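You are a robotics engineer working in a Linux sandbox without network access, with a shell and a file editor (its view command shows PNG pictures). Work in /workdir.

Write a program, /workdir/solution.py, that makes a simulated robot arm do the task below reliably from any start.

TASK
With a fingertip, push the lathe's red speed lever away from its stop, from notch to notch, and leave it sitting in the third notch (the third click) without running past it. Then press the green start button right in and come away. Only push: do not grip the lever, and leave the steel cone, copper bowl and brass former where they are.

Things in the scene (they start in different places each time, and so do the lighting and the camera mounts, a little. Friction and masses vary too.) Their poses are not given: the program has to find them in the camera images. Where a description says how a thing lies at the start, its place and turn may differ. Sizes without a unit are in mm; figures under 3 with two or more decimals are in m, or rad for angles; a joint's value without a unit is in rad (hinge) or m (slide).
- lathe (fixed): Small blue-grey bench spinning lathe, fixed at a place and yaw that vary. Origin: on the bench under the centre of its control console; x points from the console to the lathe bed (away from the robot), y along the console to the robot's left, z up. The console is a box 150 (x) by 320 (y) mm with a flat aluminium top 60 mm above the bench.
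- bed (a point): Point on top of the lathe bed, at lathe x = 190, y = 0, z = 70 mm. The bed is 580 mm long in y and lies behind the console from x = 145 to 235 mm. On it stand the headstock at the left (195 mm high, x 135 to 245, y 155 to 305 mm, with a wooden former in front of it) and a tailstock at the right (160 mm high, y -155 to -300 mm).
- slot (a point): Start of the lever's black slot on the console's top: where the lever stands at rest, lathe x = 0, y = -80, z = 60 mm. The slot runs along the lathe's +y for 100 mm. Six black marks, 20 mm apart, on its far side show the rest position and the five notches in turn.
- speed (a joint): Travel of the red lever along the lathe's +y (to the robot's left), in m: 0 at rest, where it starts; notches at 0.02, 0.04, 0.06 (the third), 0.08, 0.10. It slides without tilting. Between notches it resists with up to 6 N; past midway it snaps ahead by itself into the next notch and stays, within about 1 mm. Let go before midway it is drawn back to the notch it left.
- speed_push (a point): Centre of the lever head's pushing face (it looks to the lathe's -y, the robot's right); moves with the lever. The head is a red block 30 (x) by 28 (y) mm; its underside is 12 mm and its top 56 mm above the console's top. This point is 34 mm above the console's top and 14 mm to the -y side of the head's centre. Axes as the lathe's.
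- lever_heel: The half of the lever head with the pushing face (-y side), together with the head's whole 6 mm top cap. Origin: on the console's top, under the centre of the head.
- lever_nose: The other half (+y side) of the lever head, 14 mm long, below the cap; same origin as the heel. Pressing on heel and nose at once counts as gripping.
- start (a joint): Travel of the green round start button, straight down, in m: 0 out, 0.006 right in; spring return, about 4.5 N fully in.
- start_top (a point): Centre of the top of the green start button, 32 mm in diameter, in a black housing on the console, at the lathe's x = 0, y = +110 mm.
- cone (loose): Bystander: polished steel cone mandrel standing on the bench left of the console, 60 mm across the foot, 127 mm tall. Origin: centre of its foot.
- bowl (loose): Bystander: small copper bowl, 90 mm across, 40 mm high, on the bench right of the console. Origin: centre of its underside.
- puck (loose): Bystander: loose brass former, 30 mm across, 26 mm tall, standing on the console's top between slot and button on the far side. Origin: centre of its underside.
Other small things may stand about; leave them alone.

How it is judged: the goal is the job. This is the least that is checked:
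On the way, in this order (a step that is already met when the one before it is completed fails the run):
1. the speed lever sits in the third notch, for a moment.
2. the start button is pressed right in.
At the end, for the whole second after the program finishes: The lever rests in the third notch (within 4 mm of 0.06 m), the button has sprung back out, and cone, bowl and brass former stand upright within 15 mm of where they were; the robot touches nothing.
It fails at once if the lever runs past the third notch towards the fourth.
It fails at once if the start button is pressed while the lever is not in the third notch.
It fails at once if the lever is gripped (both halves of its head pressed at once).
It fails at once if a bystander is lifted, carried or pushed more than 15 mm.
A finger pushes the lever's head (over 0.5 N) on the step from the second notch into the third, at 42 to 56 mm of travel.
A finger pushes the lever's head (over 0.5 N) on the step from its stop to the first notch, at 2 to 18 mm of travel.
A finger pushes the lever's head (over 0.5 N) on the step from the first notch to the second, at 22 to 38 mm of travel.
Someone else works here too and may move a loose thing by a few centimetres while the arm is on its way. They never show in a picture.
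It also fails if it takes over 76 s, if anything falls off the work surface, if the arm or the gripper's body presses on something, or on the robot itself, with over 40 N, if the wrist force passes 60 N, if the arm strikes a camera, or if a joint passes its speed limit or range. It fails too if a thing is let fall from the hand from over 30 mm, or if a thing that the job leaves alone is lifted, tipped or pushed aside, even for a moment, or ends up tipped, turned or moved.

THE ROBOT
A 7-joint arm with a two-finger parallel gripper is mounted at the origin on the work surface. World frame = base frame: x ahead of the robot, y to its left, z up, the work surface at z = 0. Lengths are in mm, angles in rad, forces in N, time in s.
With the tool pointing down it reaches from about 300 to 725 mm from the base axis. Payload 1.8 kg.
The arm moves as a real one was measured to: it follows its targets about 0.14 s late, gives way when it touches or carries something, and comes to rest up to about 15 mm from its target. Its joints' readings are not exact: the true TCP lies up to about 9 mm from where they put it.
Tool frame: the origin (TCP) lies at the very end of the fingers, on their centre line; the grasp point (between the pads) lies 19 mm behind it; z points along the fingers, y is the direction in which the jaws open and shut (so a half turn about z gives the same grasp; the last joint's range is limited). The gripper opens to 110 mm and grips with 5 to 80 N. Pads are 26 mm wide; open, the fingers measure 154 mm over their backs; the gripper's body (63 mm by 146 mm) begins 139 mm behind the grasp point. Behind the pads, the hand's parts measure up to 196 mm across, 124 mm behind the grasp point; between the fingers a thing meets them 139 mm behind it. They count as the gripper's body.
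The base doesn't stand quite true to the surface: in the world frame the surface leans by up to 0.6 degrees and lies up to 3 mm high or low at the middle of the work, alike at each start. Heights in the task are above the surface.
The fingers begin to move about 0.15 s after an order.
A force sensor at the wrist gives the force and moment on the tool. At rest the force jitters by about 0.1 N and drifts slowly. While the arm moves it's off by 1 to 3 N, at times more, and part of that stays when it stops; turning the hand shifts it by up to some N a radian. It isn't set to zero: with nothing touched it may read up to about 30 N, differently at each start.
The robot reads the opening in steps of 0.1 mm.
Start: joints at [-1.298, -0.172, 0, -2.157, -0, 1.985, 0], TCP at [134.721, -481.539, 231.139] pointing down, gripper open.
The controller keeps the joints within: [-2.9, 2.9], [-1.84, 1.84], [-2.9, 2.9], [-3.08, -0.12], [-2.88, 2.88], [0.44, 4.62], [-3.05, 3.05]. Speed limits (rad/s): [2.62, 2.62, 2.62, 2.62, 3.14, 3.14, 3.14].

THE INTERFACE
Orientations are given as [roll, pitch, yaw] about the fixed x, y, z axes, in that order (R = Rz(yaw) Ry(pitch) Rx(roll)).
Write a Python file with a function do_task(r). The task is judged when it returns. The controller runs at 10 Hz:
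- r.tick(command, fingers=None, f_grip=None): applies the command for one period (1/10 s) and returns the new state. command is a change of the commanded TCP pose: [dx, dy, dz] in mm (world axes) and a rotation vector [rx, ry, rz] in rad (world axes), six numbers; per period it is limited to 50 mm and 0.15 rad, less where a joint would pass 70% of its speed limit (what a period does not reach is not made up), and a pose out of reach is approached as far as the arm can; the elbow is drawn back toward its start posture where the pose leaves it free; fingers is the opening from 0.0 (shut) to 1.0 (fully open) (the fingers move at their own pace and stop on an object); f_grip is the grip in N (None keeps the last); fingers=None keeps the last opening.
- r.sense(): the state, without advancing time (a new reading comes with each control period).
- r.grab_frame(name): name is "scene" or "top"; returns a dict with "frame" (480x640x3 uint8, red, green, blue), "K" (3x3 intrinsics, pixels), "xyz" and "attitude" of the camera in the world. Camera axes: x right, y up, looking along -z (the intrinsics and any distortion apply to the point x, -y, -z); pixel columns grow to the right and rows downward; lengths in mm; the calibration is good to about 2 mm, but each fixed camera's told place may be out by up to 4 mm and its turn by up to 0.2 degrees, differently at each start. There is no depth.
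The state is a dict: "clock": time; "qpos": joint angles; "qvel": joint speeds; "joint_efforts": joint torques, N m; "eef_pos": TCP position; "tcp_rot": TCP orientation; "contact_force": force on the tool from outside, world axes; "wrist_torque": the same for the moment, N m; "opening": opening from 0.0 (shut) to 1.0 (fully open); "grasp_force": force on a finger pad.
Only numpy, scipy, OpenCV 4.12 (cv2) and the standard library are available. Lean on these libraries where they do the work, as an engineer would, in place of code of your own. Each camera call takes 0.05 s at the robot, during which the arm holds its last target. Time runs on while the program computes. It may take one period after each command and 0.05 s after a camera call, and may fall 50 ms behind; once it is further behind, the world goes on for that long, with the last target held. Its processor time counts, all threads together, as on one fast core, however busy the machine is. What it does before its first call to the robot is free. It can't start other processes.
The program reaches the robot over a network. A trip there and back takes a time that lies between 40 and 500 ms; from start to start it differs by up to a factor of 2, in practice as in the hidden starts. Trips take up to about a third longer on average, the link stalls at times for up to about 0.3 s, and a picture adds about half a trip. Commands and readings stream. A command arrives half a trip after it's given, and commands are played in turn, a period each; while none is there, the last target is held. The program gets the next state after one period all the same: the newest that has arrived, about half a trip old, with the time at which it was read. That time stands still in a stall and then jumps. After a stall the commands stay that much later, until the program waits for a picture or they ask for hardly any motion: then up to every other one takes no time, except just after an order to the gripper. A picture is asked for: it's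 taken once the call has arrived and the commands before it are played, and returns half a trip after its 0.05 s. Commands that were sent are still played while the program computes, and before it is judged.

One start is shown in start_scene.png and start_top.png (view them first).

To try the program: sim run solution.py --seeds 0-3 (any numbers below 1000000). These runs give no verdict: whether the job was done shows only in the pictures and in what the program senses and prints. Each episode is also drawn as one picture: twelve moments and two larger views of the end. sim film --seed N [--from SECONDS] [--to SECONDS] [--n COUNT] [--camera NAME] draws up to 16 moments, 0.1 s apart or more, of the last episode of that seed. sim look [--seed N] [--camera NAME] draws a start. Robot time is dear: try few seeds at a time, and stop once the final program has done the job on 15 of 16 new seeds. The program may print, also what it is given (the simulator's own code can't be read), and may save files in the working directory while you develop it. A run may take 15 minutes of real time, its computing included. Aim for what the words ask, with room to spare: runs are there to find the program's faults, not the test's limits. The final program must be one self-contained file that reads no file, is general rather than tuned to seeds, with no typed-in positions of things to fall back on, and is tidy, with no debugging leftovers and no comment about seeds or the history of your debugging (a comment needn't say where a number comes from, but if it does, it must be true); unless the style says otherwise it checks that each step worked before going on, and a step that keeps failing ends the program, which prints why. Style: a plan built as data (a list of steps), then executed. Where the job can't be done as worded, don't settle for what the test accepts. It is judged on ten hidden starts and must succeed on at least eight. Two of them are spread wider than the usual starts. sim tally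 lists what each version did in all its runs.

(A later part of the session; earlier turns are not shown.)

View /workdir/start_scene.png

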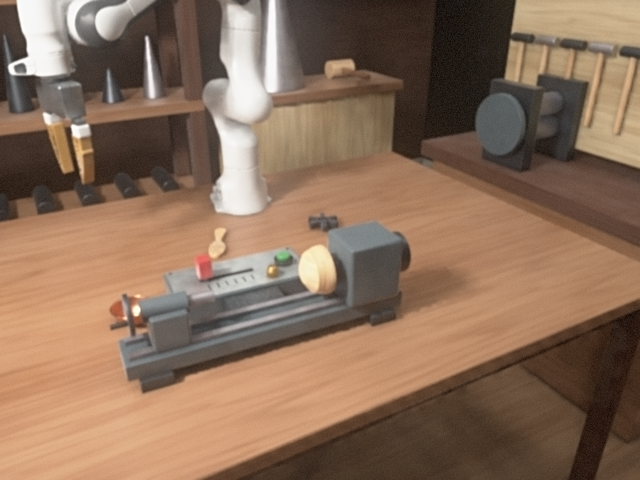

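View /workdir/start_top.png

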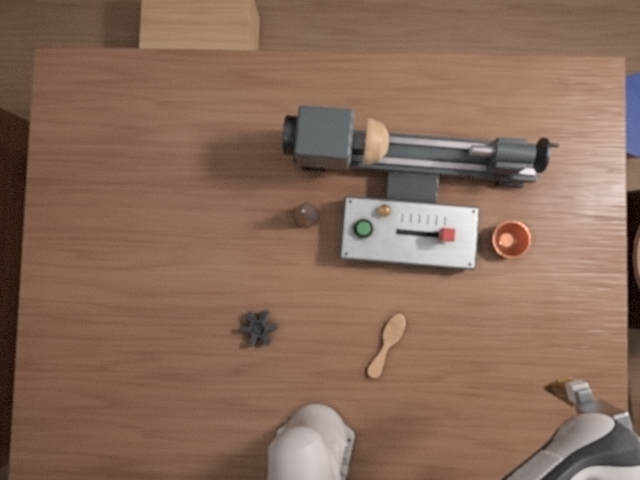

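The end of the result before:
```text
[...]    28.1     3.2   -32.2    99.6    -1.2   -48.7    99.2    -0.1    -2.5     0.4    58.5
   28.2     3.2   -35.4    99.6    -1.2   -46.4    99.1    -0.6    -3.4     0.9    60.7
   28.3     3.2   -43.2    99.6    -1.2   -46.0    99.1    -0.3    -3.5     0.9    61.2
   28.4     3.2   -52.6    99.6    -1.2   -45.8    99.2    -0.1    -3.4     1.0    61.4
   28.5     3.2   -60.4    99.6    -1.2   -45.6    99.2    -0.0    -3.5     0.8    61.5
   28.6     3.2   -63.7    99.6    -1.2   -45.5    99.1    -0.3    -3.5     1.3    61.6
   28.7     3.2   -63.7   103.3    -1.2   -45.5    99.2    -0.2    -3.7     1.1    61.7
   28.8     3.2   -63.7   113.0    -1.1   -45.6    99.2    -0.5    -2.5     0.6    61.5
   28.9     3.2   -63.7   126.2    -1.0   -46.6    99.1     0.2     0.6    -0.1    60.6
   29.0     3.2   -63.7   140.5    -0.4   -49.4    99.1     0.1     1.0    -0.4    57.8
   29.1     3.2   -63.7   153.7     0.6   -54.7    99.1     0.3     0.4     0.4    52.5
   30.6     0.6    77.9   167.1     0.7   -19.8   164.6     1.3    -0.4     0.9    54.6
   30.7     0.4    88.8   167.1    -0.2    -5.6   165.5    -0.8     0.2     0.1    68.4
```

```bash
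cd /workdir; sim run solution.py --seeds 100-103; sim run solution.py --seeds 104-107
```

```text
seed 100: ran (43.25 s)
  peaks (forces smoothed over 0.04 s; joint_speed as a share of its limit): {'wrist_N': 10.39, 'joint_speed': 0.16}
  printed:
      0.0 s  lathe at (525, -51) mm, yaw -5.9 degrees
      8.3 s  console felt +6.6 mm from where it was expected
     15.0 s  lever felt +5.5 mm from where it was expected
     19.0 s  click 1 at 18.8 mm of travel
     22.5 s  click 2 at 39.3 mm of travel
     27.7 s  click 3 at 57.0 mm of travel
     30.7 s  lever seen at 60.0 mm (likeness 0.99)
     39.0 s  button gave 6.6 mm to 10.1 N
     41.6 s  lever seen at 60.0 mm (likeness 1.00)
    done: lever in the third notch, start button pressed, hand clear
seed 101: ran (43.03 s)
  peaks (forces smoothed over 0.04 s; joint_speed as a share of its limit): {'wrist_N': 10.28, 'joint_speed': 0.16}
  printed:
      0.0 s  lathe at (528, -17) mm, yaw -2.3 degrees
      8.5 s  console felt +6.7 mm from where it was expected
     14.5 s  lever felt +0.0 mm from where it was expected
     18.6 s  click 1 at 19.9 mm of travel
     22.1 s  click 2 at 40.3 mm of travel
     27.4 s  click 3 at 57.8 mm of travel
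     30.4 s  lever seen at 60.0 mm (likeness 0.99)
     38.8 s  button gave 6.2 mm to 9.9 N
     41.4 s  lever seen at 60.0 mm (likeness 0.99)
    done: lever in the third notch, start button pressed, hand clear
seed 102: ran (43.13 s)
  peaks (forces smoothed over 0.04 s; joint_speed as a share of its limit): {'wrist_N': 10.41, 'joint_speed': 0.16}
  printed:
      0.0 s  lathe at (542, -31) mm, yaw -34.3 degrees
      8.6 s  console felt +6.0 mm from where it was expected
     14.7 s  lever felt -2.4 mm from where it was expected
     18.3 s  click 1 at 19.9 mm of travel
     21.9 s  click 2 at 40.0 mm of travel
     27.3 s  click 3 at 59.5 mm of travel
     30.3 s  lever seen at 60.5 mm (likeness 1.00)
     38.7 s  button gave 6.7 mm to 10.3 N
     41.2 s  lever seen at 60.5 mm (likeness 1.00)
    done: lever in the third notch, start button pressed, hand clear
seed 103: ran (42.0 s)
  peaks (forces smoothed over 0.04 s; joint_speed as a share of its limit): {'wrist_N': 10.81, 'joint_speed': 0.15}
  printed:
      0.0 s  lathe at (491, -84) mm, yaw -12.8 degrees
      8.2 s  console felt +5.9 mm from where it was expected
     13.6 s  lever felt -4.6 mm from where it was expected
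     17.5 s  click 1 at 20.1 mm of travel
     21.2 s  click 2 at 38.8 mm of travel
     26.4 s  click 3 at 60.1 mm of travel
     29.4 s  lever seen at 61.0 mm (likeness 1.00)
     37.7 s  button gave 6.6 mm to 10.0 N
     40.3 s  lever seen at 61.0 mm (likeness 1.00)
    done: lever in the third notch, start button pressed, hand clear
seed 100 drawn, picture: /workdir/pics/film_18_100.png
seed 101 drawn, picture: /workdir/pics/film_18_101.png
seed 102 drawn, picture: /workdir/pics/film_18_102.png
seed 103 drawn, picture: /workdir/pics/film_18_103.png
4 run
seed 104: ran (43.88 s)
  peaks (forces smoothed over 0.04 s; joint_speed as a share of its limit): {'wrist_N': 10.54, 'joint_speed': 0.18}
  printed:
      0.0 s  lathe at (497, 35) mm, yaw -26.4 degrees
      9.0 s  console felt +5.5 mm from where it was expected
     15.5 s  lever felt +2.6 mm from where it was expected
     19.2 s  click 1 at 18.0 mm of travel
     22.8 s  click 2 at 37.3 mm of travel
     28.1 s  click 3 at 58.2 mm of travel
     31.1 s  lever seen at 60.5 mm (likeness 0.99)
     39.4 s  button gave 6.5 mm to 10.1 N
     42.0 s  lever seen at 60.5 mm (likeness 0.99)
    done: lever in the third notch, start button pressed, hand clear
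seed 105: ran (43.43 s)
  peaks (forces smoothed over 0.04 s; joint_speed as a share of its limit): {'wrist_N': 10.58, 'joint_speed': 0.2}
  printed:
      0.0 s  lathe at (477, 157) mm, yaw 0.5 degrees
      9.2 s  console felt +6.0 mm from where it was expected
     15.2 s  lever felt -4.6 mm from where it was expected
     18.9 s  click 1 at 17.2 mm of travel
     22.4 s  click 2 at 37.0 mm of travel
     27.7 s  click 3 at 58.2 mm of travel
     30.7 s  lever seen at 60.0 mm (likeness 0.98)
     39.0 s  button gave 6.5 mm to 10.1 N
     41.6 s  lever seen at 60.5 mm (likeness 0.98)
    done: lever in the third notch, start button pressed, hand clear
seed 106: ran (44.13 s)
  peaks (forces smoothed over 0.04 s; joint_speed as a share of its limit): {'wrist_N': 11.03, 'joint_speed': 0.15}
  printed:
      0.0 s  lathe at (448, -46) mm, yaw -2.0 degrees
      8.8 s  console felt +5.7 mm from where it was expected
     15.6 s  lever felt +2.2 mm from where it was expected
     19.3 s  click 1 at 18.5 mm of travel
     22.7 s  click 2 at 39.2 mm of travel
     27.8 s  click 3 at 60.5 mm of travel
     30.8 s  lever seen at 61.0 mm (likeness 0.99)
     39.6 s  button gave 6.3 mm to 10.7 N
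     42.2 s  lever seen at 61.0 mm (likeness 0.99)
    done: lever in the third notch, start button pressed, hand clear
seed 107: ran (43.95 s)
  peaks (forces smoothed over 0.04 s; joint_speed as a share of its limit): {'wrist_N': 10.78, 'joint_speed': 0.18}
  printed:
      0.0 s  lathe at (487, 34) mm, yaw -5.8 degrees
      8.7 s  console felt +5.9 mm from where it was expected
     15.7 s  lever felt +5.4 mm from where it was expected
     19.4 s  click 1 at 19.8 mm of travel
     23.0 s  click 2 at 40.3 mm of travel
     28.4 s  click 3 at 59.8 mm of travel
     31.4 s  lever seen at 61.0 mm (likeness 0.99)
     39.7 s  button gave 5.6 mm to 10.0 N
     42.3 s  lever seen at 61.0 mm (likeness 0.99)
    done: lever in the third notch, start button pressed, hand clear
seed 104 drawn, picture: /workdir/pics/film_22_104.png
seed 105 drawn, picture: /workdir/pics/film_22_105.png
seed 106 drawn, picture: /workdir/pics/film_22_106.png
seed 107 drawn, picture: /workdir/pics/film_22_107.png
4 run
```

```bash
cd /workdir; sim run solution.py --seeds 108-111; sim run solution.py --seeds 112-115; python3 - <<'E'
import cv2,glob,numpy as np
rows=[]
for s in range(100,116):
    im=cv2.imread(glob.glob(f'pics/film_*_{s}.png')[0])
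    a=cv2.resize(im[60:200,30:270],(480,280),interpolation=cv2.INTER_CUBIC);b=im[675+120:675+400,660:1140]
    cv2.putText(a,str(s),(5,20),0,.7,(0,255,255),2);rows.append(np.hstack([a,b]))
for k in (0,1): cv2.imwrite(f'sum{k}.png',np.vstack([np.hstack(rows[8*k+i:8*k+i+2]) for i in (0,2,4,6)]))
E
sim tally
```

View /workdir/sum0.png

View /workdir/sum1.png

```text
seed 108: ran (44.03 s)
  peaks (forces smoothed over 0.04 s; joint_speed as a share of its limit): {'wrist_N': 11.39, 'joint_speed': 0.2}
  printed:
      0.0 s  lathe at (461, 115) mm, yaw -2.0 degrees
      8.9 s  console felt +5.7 mm from where it was expected
     15.4 s  lever felt +2.5 mm from where it was expected
     19.2 s  click 1 at 17.7 mm of travel
     22.8 s  click 2 at 40.6 mm of travel
     28.1 s  click 3 at 58.8 mm of travel
     31.1 s  lever seen at 60.0 mm (likeness 0.99)
     39.6 s  button gave 6.1 mm to 10.7 N
     42.2 s  lever seen at 61.0 mm (likeness 0.99)
    done: lever in the third notch, start button pressed, hand clear
seed 109: ran (44.01 s)
  peaks (forces smoothed over 0.04 s; joint_speed as a share of its limit): {'wrist_N': 11.15, 'joint_speed': 0.16}
  printed:
      0.0 s  lathe at (429, -10) mm, yaw 6.5 degrees
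      9.0 s  console felt +5.6 mm from where it was expected
     15.7 s  lever felt +3.5 mm from where it was expected
     19.4 s  click 1 at 18.7 mm of travel
     22.8 s  click 2 at 39.1 mm of travel
     27.9 s  click 3 at 57.7 mm of travel
     30.9 s  lever seen at 60.0 mm (likeness 0.99)
     39.6 s  button gave 6.5 mm to 10.3 N
     42.2 s  lever seen at 60.0 mm (likeness 0.99)
    done: lever in the third notch, start button pressed, hand clear
seed 110: ran (45.52 s)
  peaks (forces smoothed over 0.04 s; joint_speed as a share of its limit): {'wrist_N': 10.5, 'joint_speed': 0.15}
  printed:
      0.0 s  lathe at (538, 51) mm, yaw 23.3 degrees
     10.5 s  console felt +7.8 mm from where it was expected
     17.1 s  lever felt -3.4 mm from where it was expected
     20.7 s  click 1 at 19.9 mm of travel
     24.1 s  click 2 at 40.3 mm of travel
     29.5 s  click 3 at 57.2 mm of travel
     32.6 s  lever seen at 61.5 mm (likeness 1.00)
     41.1 s  button gave 6.5 mm to 10.2 N
     43.7 s  lever seen at 61.5 mm (likeness 0.99)
    done: lever in the third notch, start button pressed, hand clear
seed 111: ran (42.99 s)
  peaks (forces smoothed over 0.04 s; joint_speed as a share of its limit): {'wrist_N': 10.69, 'joint_speed': 0.18}
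  printed:
      0.0 s  lathe at (426, 7) mm, yaw -1.4 degrees
      8.5 s  console felt +5.3 mm from where it was expected
     14.8 s  lever felt +2.4 mm from where it was expected
     18.4 s  click 1 at 19.6 mm of travel
     21.9 s  click 2 at 38.2 mm of travel
     27.2 s  click 3 at 59.7 mm of travel
     30.2 s  lever seen at 60.5 mm (likeness 0.99)
     38.7 s  button gave 6.5 mm to 10.2 N
     41.3 s  lever seen at 61.0 mm (likeness 0.99)
    done: lever in the third notch, start button pressed, hand clear
seed 108 drawn, picture: /workdir/pics/film_26_108.png
seed 109 drawn, picture: /workdir/pics/film_26_109.png
seed 110 drawn, picture: /workdir/pics/film_26_110.png
seed 111 drawn, picture: /workdir/pics/film_26_111.png
4 run
seed 112: ran (43.42 s)
  peaks (forces smoothed over 0.04 s; joint_speed as a share of its limit): {'wrist_N': 10.33, 'joint_speed': 0.19}
  printed:
      0.0 s  lathe at (489, 73) mm, yaw -10.1 degrees
      8.8 s  console felt +5.8 mm from where it was expected
     14.2 s  lever felt -4.7 mm from where it was expected
     18.4 s  click 1 at 19.7 mm of travel
     22.0 s  click 2 at 39.9 mm of travel
     27.3 s  click 3 at 58.1 mm of travel
     30.3 s  lever seen at 61.5 mm (likeness 0.99)
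     39.0 s  button gave 6.0 mm to 9.9 N
     41.5 s  lever seen at 61.0 mm (likeness 0.99)
    done: lever in the third notch, start button pressed, hand clear
seed 113: ran (44.63 s)
  peaks (forces smoothed over 0.04 s; joint_speed as a share of its limit): {'wrist_N': 10.86, 'joint_speed': 0.14}
  printed:
      0.0 s  lathe at (510, 15) mm, yaw 26.1 degrees
      9.5 s  console felt +7.5 mm from where it was expected
     16.3 s  lever felt -1.1 mm from where it was expected
     20.0 s  click 1 at 17.4 mm of travel
     23.4 s  click 2 at 37.3 mm of travel
     28.6 s  click 3 at 58.0 mm of travel
     31.7 s  lever seen at 61.5 mm (likeness 0.99)
     40.3 s  button gave 5.6 mm to 10.4 N
     42.9 s  lever seen at 61.0 mm (likeness 0.99)
    done: lever in the third notch, start button pressed, hand clear
seed 114: ran (45.78 s)
  peaks (forces smoothed over 0.04 s; joint_speed as a share of its limit): {'wrist_N': 10.41, 'joint_speed': 0.13}
  printed:
      0.0 s  lathe at (524, -99) mm, yaw 23.9 degrees
     10.5 s  console felt +7.8 mm from where it was expected
     17.3 s  lever felt -1.8 mm from where it was expected
     21.2 s  click 1 at 17.2 mm of travel
     24.7 s  click 2 at 40.0 mm of travel
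     29.9 s  click 3 at 58.2 mm of travel
     33.0 s  lever seen at 60.5 mm (likeness 0.99)
     41.5 s  button gave 6.4 mm to 10.0 N
     44.1 s  lever seen at 60.5 mm (likeness 0.99)
    done: lever in the third notch, start button pressed, hand clear
seed 115: ran (43.48 s)
  peaks (forces smoothed over 0.04 s; joint_speed as a share of its limit): {'wrist_N': 10.72, 'joint_speed': 0.2}
  printed:
      0.0 s  lathe at (430, 114) mm, yaw 12.9 degrees
      9.1 s  console felt +5.7 mm from where it was expected
     15.5 s  lever felt +2.2 mm from where it was expected
     19.2 s  click 1 at 20.4 mm of travel
     22.7 s  click 2 at 39.1 mm of travel
     27.9 s  click 3 at 59.8 mm of travel
     30.9 s  lever seen at 60.5 mm (likeness 0.99)
     39.2 s  button gave 6.6 mm to 10.4 N
     41.8 s  lever seen at 60.5 mm (likeness 1.00)
    done: lever in the third notch, start button pressed, hand clear
seed 112 drawn, picture: /workdir/pics/film_30_112.png
seed 113 drawn, picture: /workdir/pics/film_30_113.png
seed 114 drawn, picture: /workdir/pics/film_30_114.png
seed 115 drawn, picture: /workdir/pics/film_30_115.png
4 run
version 1, grab.py: 6 runs, on seeds 0-5; peak wrist force 0 N, highest fall 0 mm, largest shift of a thing to be left alone 0 mm
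version 2, exp1.py: 2 runs, on seeds 0-1; peak wrist force 16 N, highest fall 0 mm, largest shift of a thing to be left alone 0 mm
version 3, dev.py: 2 runs, on seeds 2-3; peak wrist force 11 N, highest fall 0 mm, largest shift of a thing to be left alone 0 mm
version 4, exp2.py: 1 runs, on seeds 4; peak wrist force 12 N, highest fall 0 mm, largest shift of a thing to be left alone 0 mm
version 5, exp2.py: 1 runs, on seeds 4; peak wrist force 10 N, highest fall 0 mm, largest shift of a thing to be left alone 0 mm
version 6, stress1.py: 1 runs, on seeds 4; peak wrist force 13 N, highest fall 0 mm, largest shift of a thing to be left alone 0 mm
version 7, stress2.py: 1 runs, on seeds 14; peak wrist force 11 N, highest fall 0 mm, largest shift of a thing to be left alone 0 mm
version 8, solution.py as it stands: 16 runs, on seeds 100-115; peak wrist force 11 N, highest fall 0 mm, largest shift of a thing to be left alone 0 mm
```

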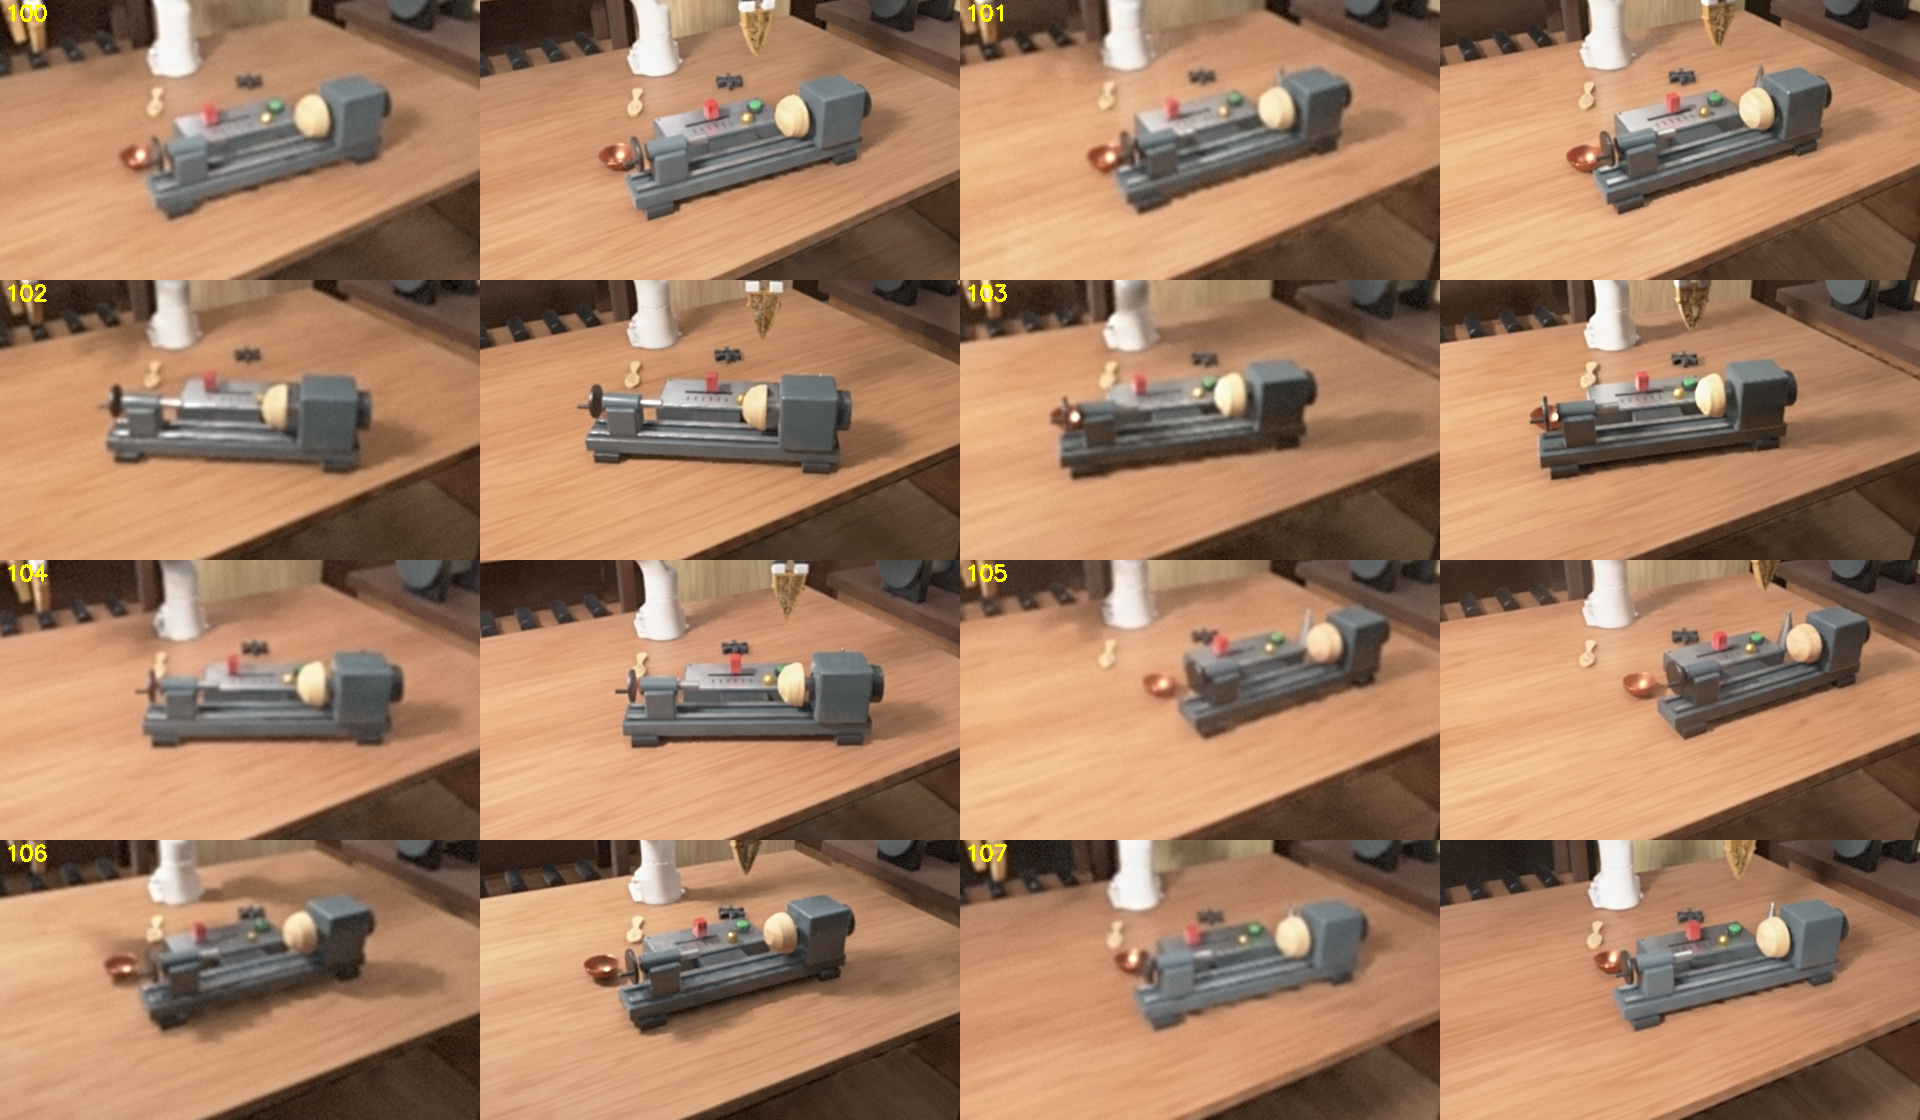

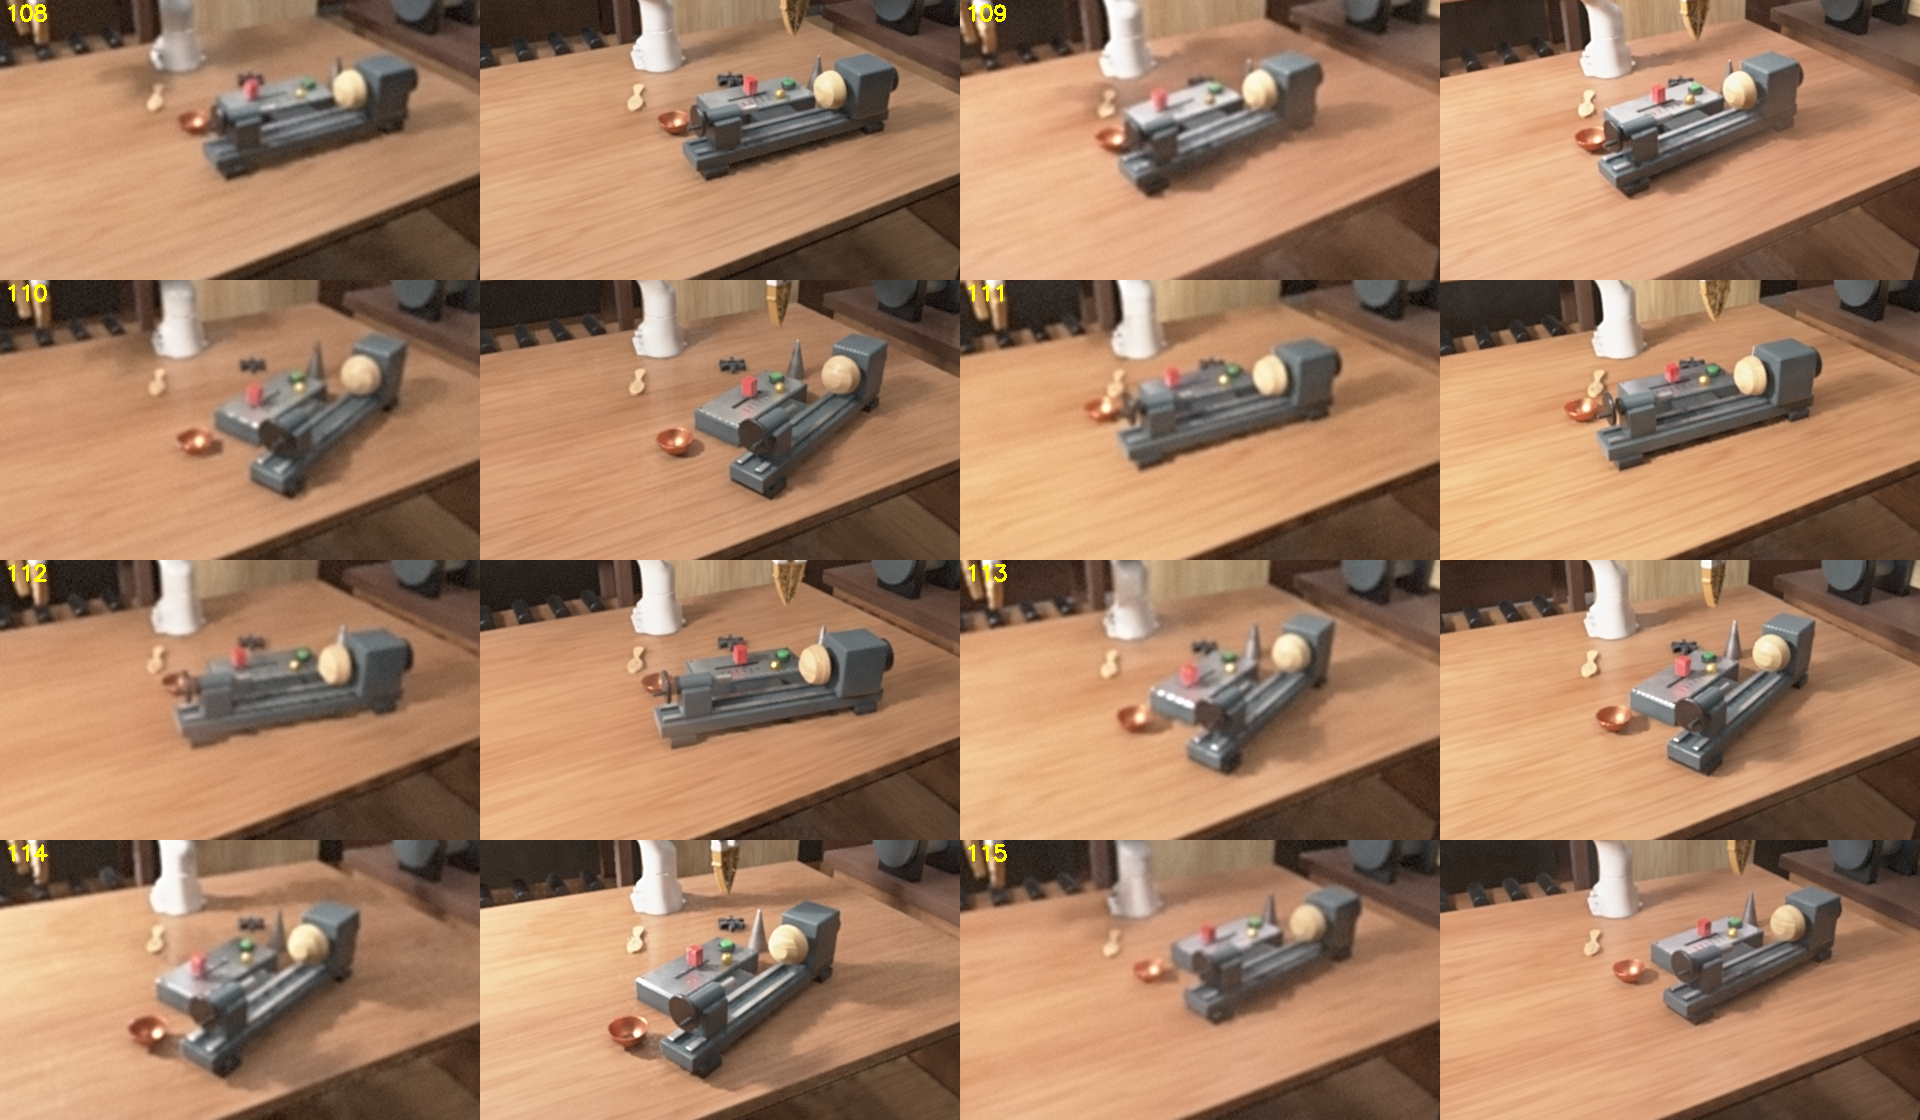

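```bash
cd /workdir; mkdir -p scratch; mv a1.py a2.py dev.py exp1.py exp2.py grab.py m.py stress?.py t1.py v.py e1_*.txt m_*.png z*.png sum?.png data scratch/; rm -rf __pycache__; ls; sed -n '/the steps$/,$p' solution.py
```

```text
pics
scratch
solution.py
start_scene.png
start_top.png
# ---------------------------------------------------------------- the steps

class Job:
    """What is known about the lathe, and the steps that the plan is made of."""

    def __init__(self, robot):
        self.robot = robot
        self.arm = Arm(robot)
        self.first_views = {}
        self.seen = None        # the lathe's frame according to the top camera
        self.felt = None        # the same according to the arm, corrected by touch
        self.notch = 0

    @property
    def tip(self):
        return self.felt.from_world(self.arm.position)

    def resistance(self, direction):
        return -self.arm.force @ self.felt.axes @ direction

    def travel_at_tip(self):
        """The lever's travel if the fingers' back is against its head."""
        _, y, z = self.tip
        back = y + TIP_HALF_THICKNESS + TIP_TAPER * (LEVER_TOP - z)
        return back + LEVER_HALF_LENGTH - LEVER_REST_Y

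    def creep(self, direction, speed, done, reach, line=None):
        line = None if line is None else self.felt.to_world(line)
        return self.arm.creep(self.felt.axes @ direction, speed, done, reach, line)

    def move_to(self, x, y, z, speed=150.0):
        down = Rotation.from_euler("xyz", [np.pi, 0, self.felt.yaw])
        self.arm.glide(self.felt.to_world([x, y, z]), speed, down)

    def stop_at(self, x, y, z, speed=150.0):
        """Move, check the arrival, and zero the force sensor there."""
        self.move_to(x, y, z, speed)
        force = self.arm.settle()
        for _ in range(2):
            miss = np.array([x, y, z]) - self.tip
            if np.linalg.norm(miss) < 10:
                break
            require(np.linalg.norm(force - self.arm.force_zero) < 12, "something is in the way")
            self.arm.glide(self.arm.target + self.felt.axes @ miss * 0.7, 50.0)
            force = self.arm.settle()
        miss = np.linalg.norm([x, y, z] - self.tip)
        require(miss < 12, f"the fingertip stopped {miss:.0f} mm from its goal")
        require(self.arm.state["opening"] < 0.05, "the fingers are not shut")
        self.arm.force_zero = force

    def rise(self, height):
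        x, y, _ = self.felt.from_world(self.arm.target)
        self.move_to(x, y, height)

    def find_lathe(self):
        self.first_views = {name: View(self.robot.grab_frame(name)) for name in ("top", "scene")}
        self.seen = locate_lathe(self.first_views["top"])
        self.felt = Frame(self.seen.origin, self.seen.yaw)
        x, y, _ = self.seen.origin
        return f"lathe at ({x:.0f}, {y:.0f}) mm, yaw {np.degrees(self.seen.yaw):.1f} degrees"

    def touch_console(self):
        require(self.creep(-Z, 9.0, lambda: self.resistance(-Z) > TOUCH_FORCE, reach=60,
                           line=[*BARE_SPOT, 0]), "the console's top was not felt")
        error = self.tip[2] - CONSOLE_TOP
        require(abs(error) < 18, f"touched something {error:+.0f} mm from the console's top")
        self.felt.origin += error * Z
        return f"console felt {error:+.1f} mm from where it was expected"

    def line_up(self, z):
        y = LEVER_REST_Y + self.notch * NOTCH_PITCH - LEVER_HALF_LENGTH - LEVER_RUN_UP
        self.stop_at(0, y, z, speed=100.0)

    def touch_lever(self):
        def error():
            return self.travel_at_tip() - LEVER_GIVE - self.notch * NOTCH_PITCH

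        self.creep(Y, 8.0, lambda: self.resistance(Y) > TOUCH_FORCE or error() > 20, reach=80,
                   line=[0, 0, PUSH_HEIGHT])
        offset = error()
        require(self.resistance(Y) > TOUCH_FORCE and abs(offset) < 20,
                "the lever was not felt where it should be")
        self.felt.origin = self.felt.to_world(offset * Y)
        return f"lever felt {offset:+.1f} mm from where it was expected"

    def click(self, notch, speed):
        """Push until the lever is past the midway point before this notch, and let it land."""
        if self.notch >= notch:
            return None
        goal = notch * NOTCH_PITCH
        require(self.creep(Y, speed, lambda: self.travel_at_tip() > goal - 8, reach=45),
                f"the lever does not move on to notch {notch}")
        require(self.creep(Y, 1.0, lambda: self.travel_at_tip() > goal - 3, reach=4),
                f"the lever does not drop into notch {notch}")
        self.notch = notch
        return f"click {notch} at {self.travel_at_tip():.1f} mm of travel"

    def let_go(self):
        """Unload the arm and back away from the lever."""
        lead = (self.felt.from_world(self.arm.target) - self.tip)[1]
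        self.arm.glide(self.arm.target - self.felt.axes @ Y * (lead + 15), 100.0)

    def read_lever(self):
        """Find the lever's notch with whichever camera has the clearer view of it."""
        likeness, travel = max(match_lever(at_rest, View(self.robot.grab_frame(name)), self.seen)
                               for name, at_rest in self.first_views.items())
        require(likeness > 0.85, "neither camera sees the lever clearly")
        notch = round(travel / NOTCH_PITCH)
        report = f"lever seen at {travel:.1f} mm (likeness {likeness:.2f})"
        require(abs(travel - notch * NOTCH_PITCH) <= NOTCH_TOLERANCE, report)
        if notch > GOAL_NOTCH:
            raise JobFailed(f"the lever has run on to notch {notch}")
        self.notch = notch
        return report

    def lever_is_set(self):
        return self.notch == GOAL_NOTCH

    def confirm_notch(self):
        report = self.read_lever()
        require(self.lever_is_set(), report)
        return report

    def press_button(self):
        """Press to a hard stop, and check that the button's soft stroke came before it."""
        unloaded = [self.tip[2]]

        def bottomed():
            if self.resistance(-Z) < 1.5:
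                unloaded.append(self.tip[2])
            return self.resistance(-Z) > PRESS_FORCE

        require(self.creep(-Z, 8.0, bottomed, reach=65, line=[0, BUTTON_Y, 0]),
                "the button was not felt")
        self.arm.settle()
        stroke = unloaded[-1] - self.tip[2]
        require(stroke > BUTTON_STROKE - 1.5, f"the button gave only {stroke:.1f} mm")
        return f"button gave {stroke:.1f} mm to {self.resistance(-Z):.1f} N"

    def confirm_clear(self):
        force = np.linalg.norm(self.arm.settle() - self.arm.force_zero)
        require(self.tip[2] > HOVER_HEIGHT and force < 6, "the hand has not come clear")


# ---------------------------------------------------------------- the plan

# A step is a method of Job followed by its arguments. If one fails, the stage's recovery
# steps are run and the stage starts over, unless its aim then turns out to be met.
Stage = namedtuple("Stage", "name steps recovery met", defaults=[(), lambda job: False])
TRIES = 3

PLAN = [
    Stage("find the lathe",
          steps=[(Job.find_lathe,)]),
    Stage("feel the console's height",
          steps=[(Job.move_to, *BARE_SPOT, TRAVEL_HEIGHT, 300.0),
                 (Job.stop_at, *BARE_SPOT, CONSOLE_TOP + 28),
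                 (Job.touch_console,),
                 (Job.rise, PUSH_HEIGHT)],
          recovery=[(Job.rise, TRAVEL_HEIGHT)]),
    Stage("set the lever",
          steps=[(Job.line_up, PUSH_HEIGHT),
                 (Job.touch_lever,),
                 (Job.click, 1, 6.0),
                 (Job.click, 2, 6.0),
                 (Job.click, 3, 3.5),
                 (Job.let_go,),
                 (Job.rise, HOVER_HEIGHT),
                 (Job.move_to, 0, BUTTON_Y, HOVER_HEIGHT),
                 (Job.confirm_notch,)],
          recovery=[(Job.let_go,),
                    (Job.rise, HOVER_HEIGHT),
                    (Job.move_to, 0, BUTTON_Y, TRAVEL_HEIGHT),
                    (Job.read_lever,),
                    (Job.line_up, HOVER_HEIGHT)],
          met=Job.lever_is_set),
    Stage("press the start button",
          steps=[(Job.move_to, 0, BUTTON_Y, HOVER_HEIGHT),
                 (Job.stop_at, 0, BUTTON_Y, BUTTON_TOP + 20),
                 (Job.press_button,)],
          recovery=[(Job.rise, HOVER_HEIGHT)]),
    Stage("come away",
          steps=[(Job.rise, TRAVEL_HEIGHT),
                 (Job.confirm_clear,),
                 (Job.confirm_notch,)]),
]


def run_steps(job, steps):
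    for action, *arguments in steps:
        report = action(job, *arguments)
        if report:
            print(f"{job.arm.state['clock']:5.1f} s  {report}")


def run_stage(job, stage):
    for _ in range(TRIES):
        try:
            run_steps(job, stage.steps)
            return
        except StepFailed as failure:
            print(f"could not {stage.name}: {failure}")
        run_steps(job, stage.recovery)
        if stage.met(job):
            return
    raise JobFailed(f"could not {stage.name} in {TRIES} tries")


def do_task(r):
    job = Job(r)
    try:
        for stage in PLAN:
            run_stage(job, stage)
    except (StepFailed, JobFailed) as failure:
        print(f"giving up: {failure}")
    else:
        print("done: lever in the third notch, start button pressed, hand clear")
```

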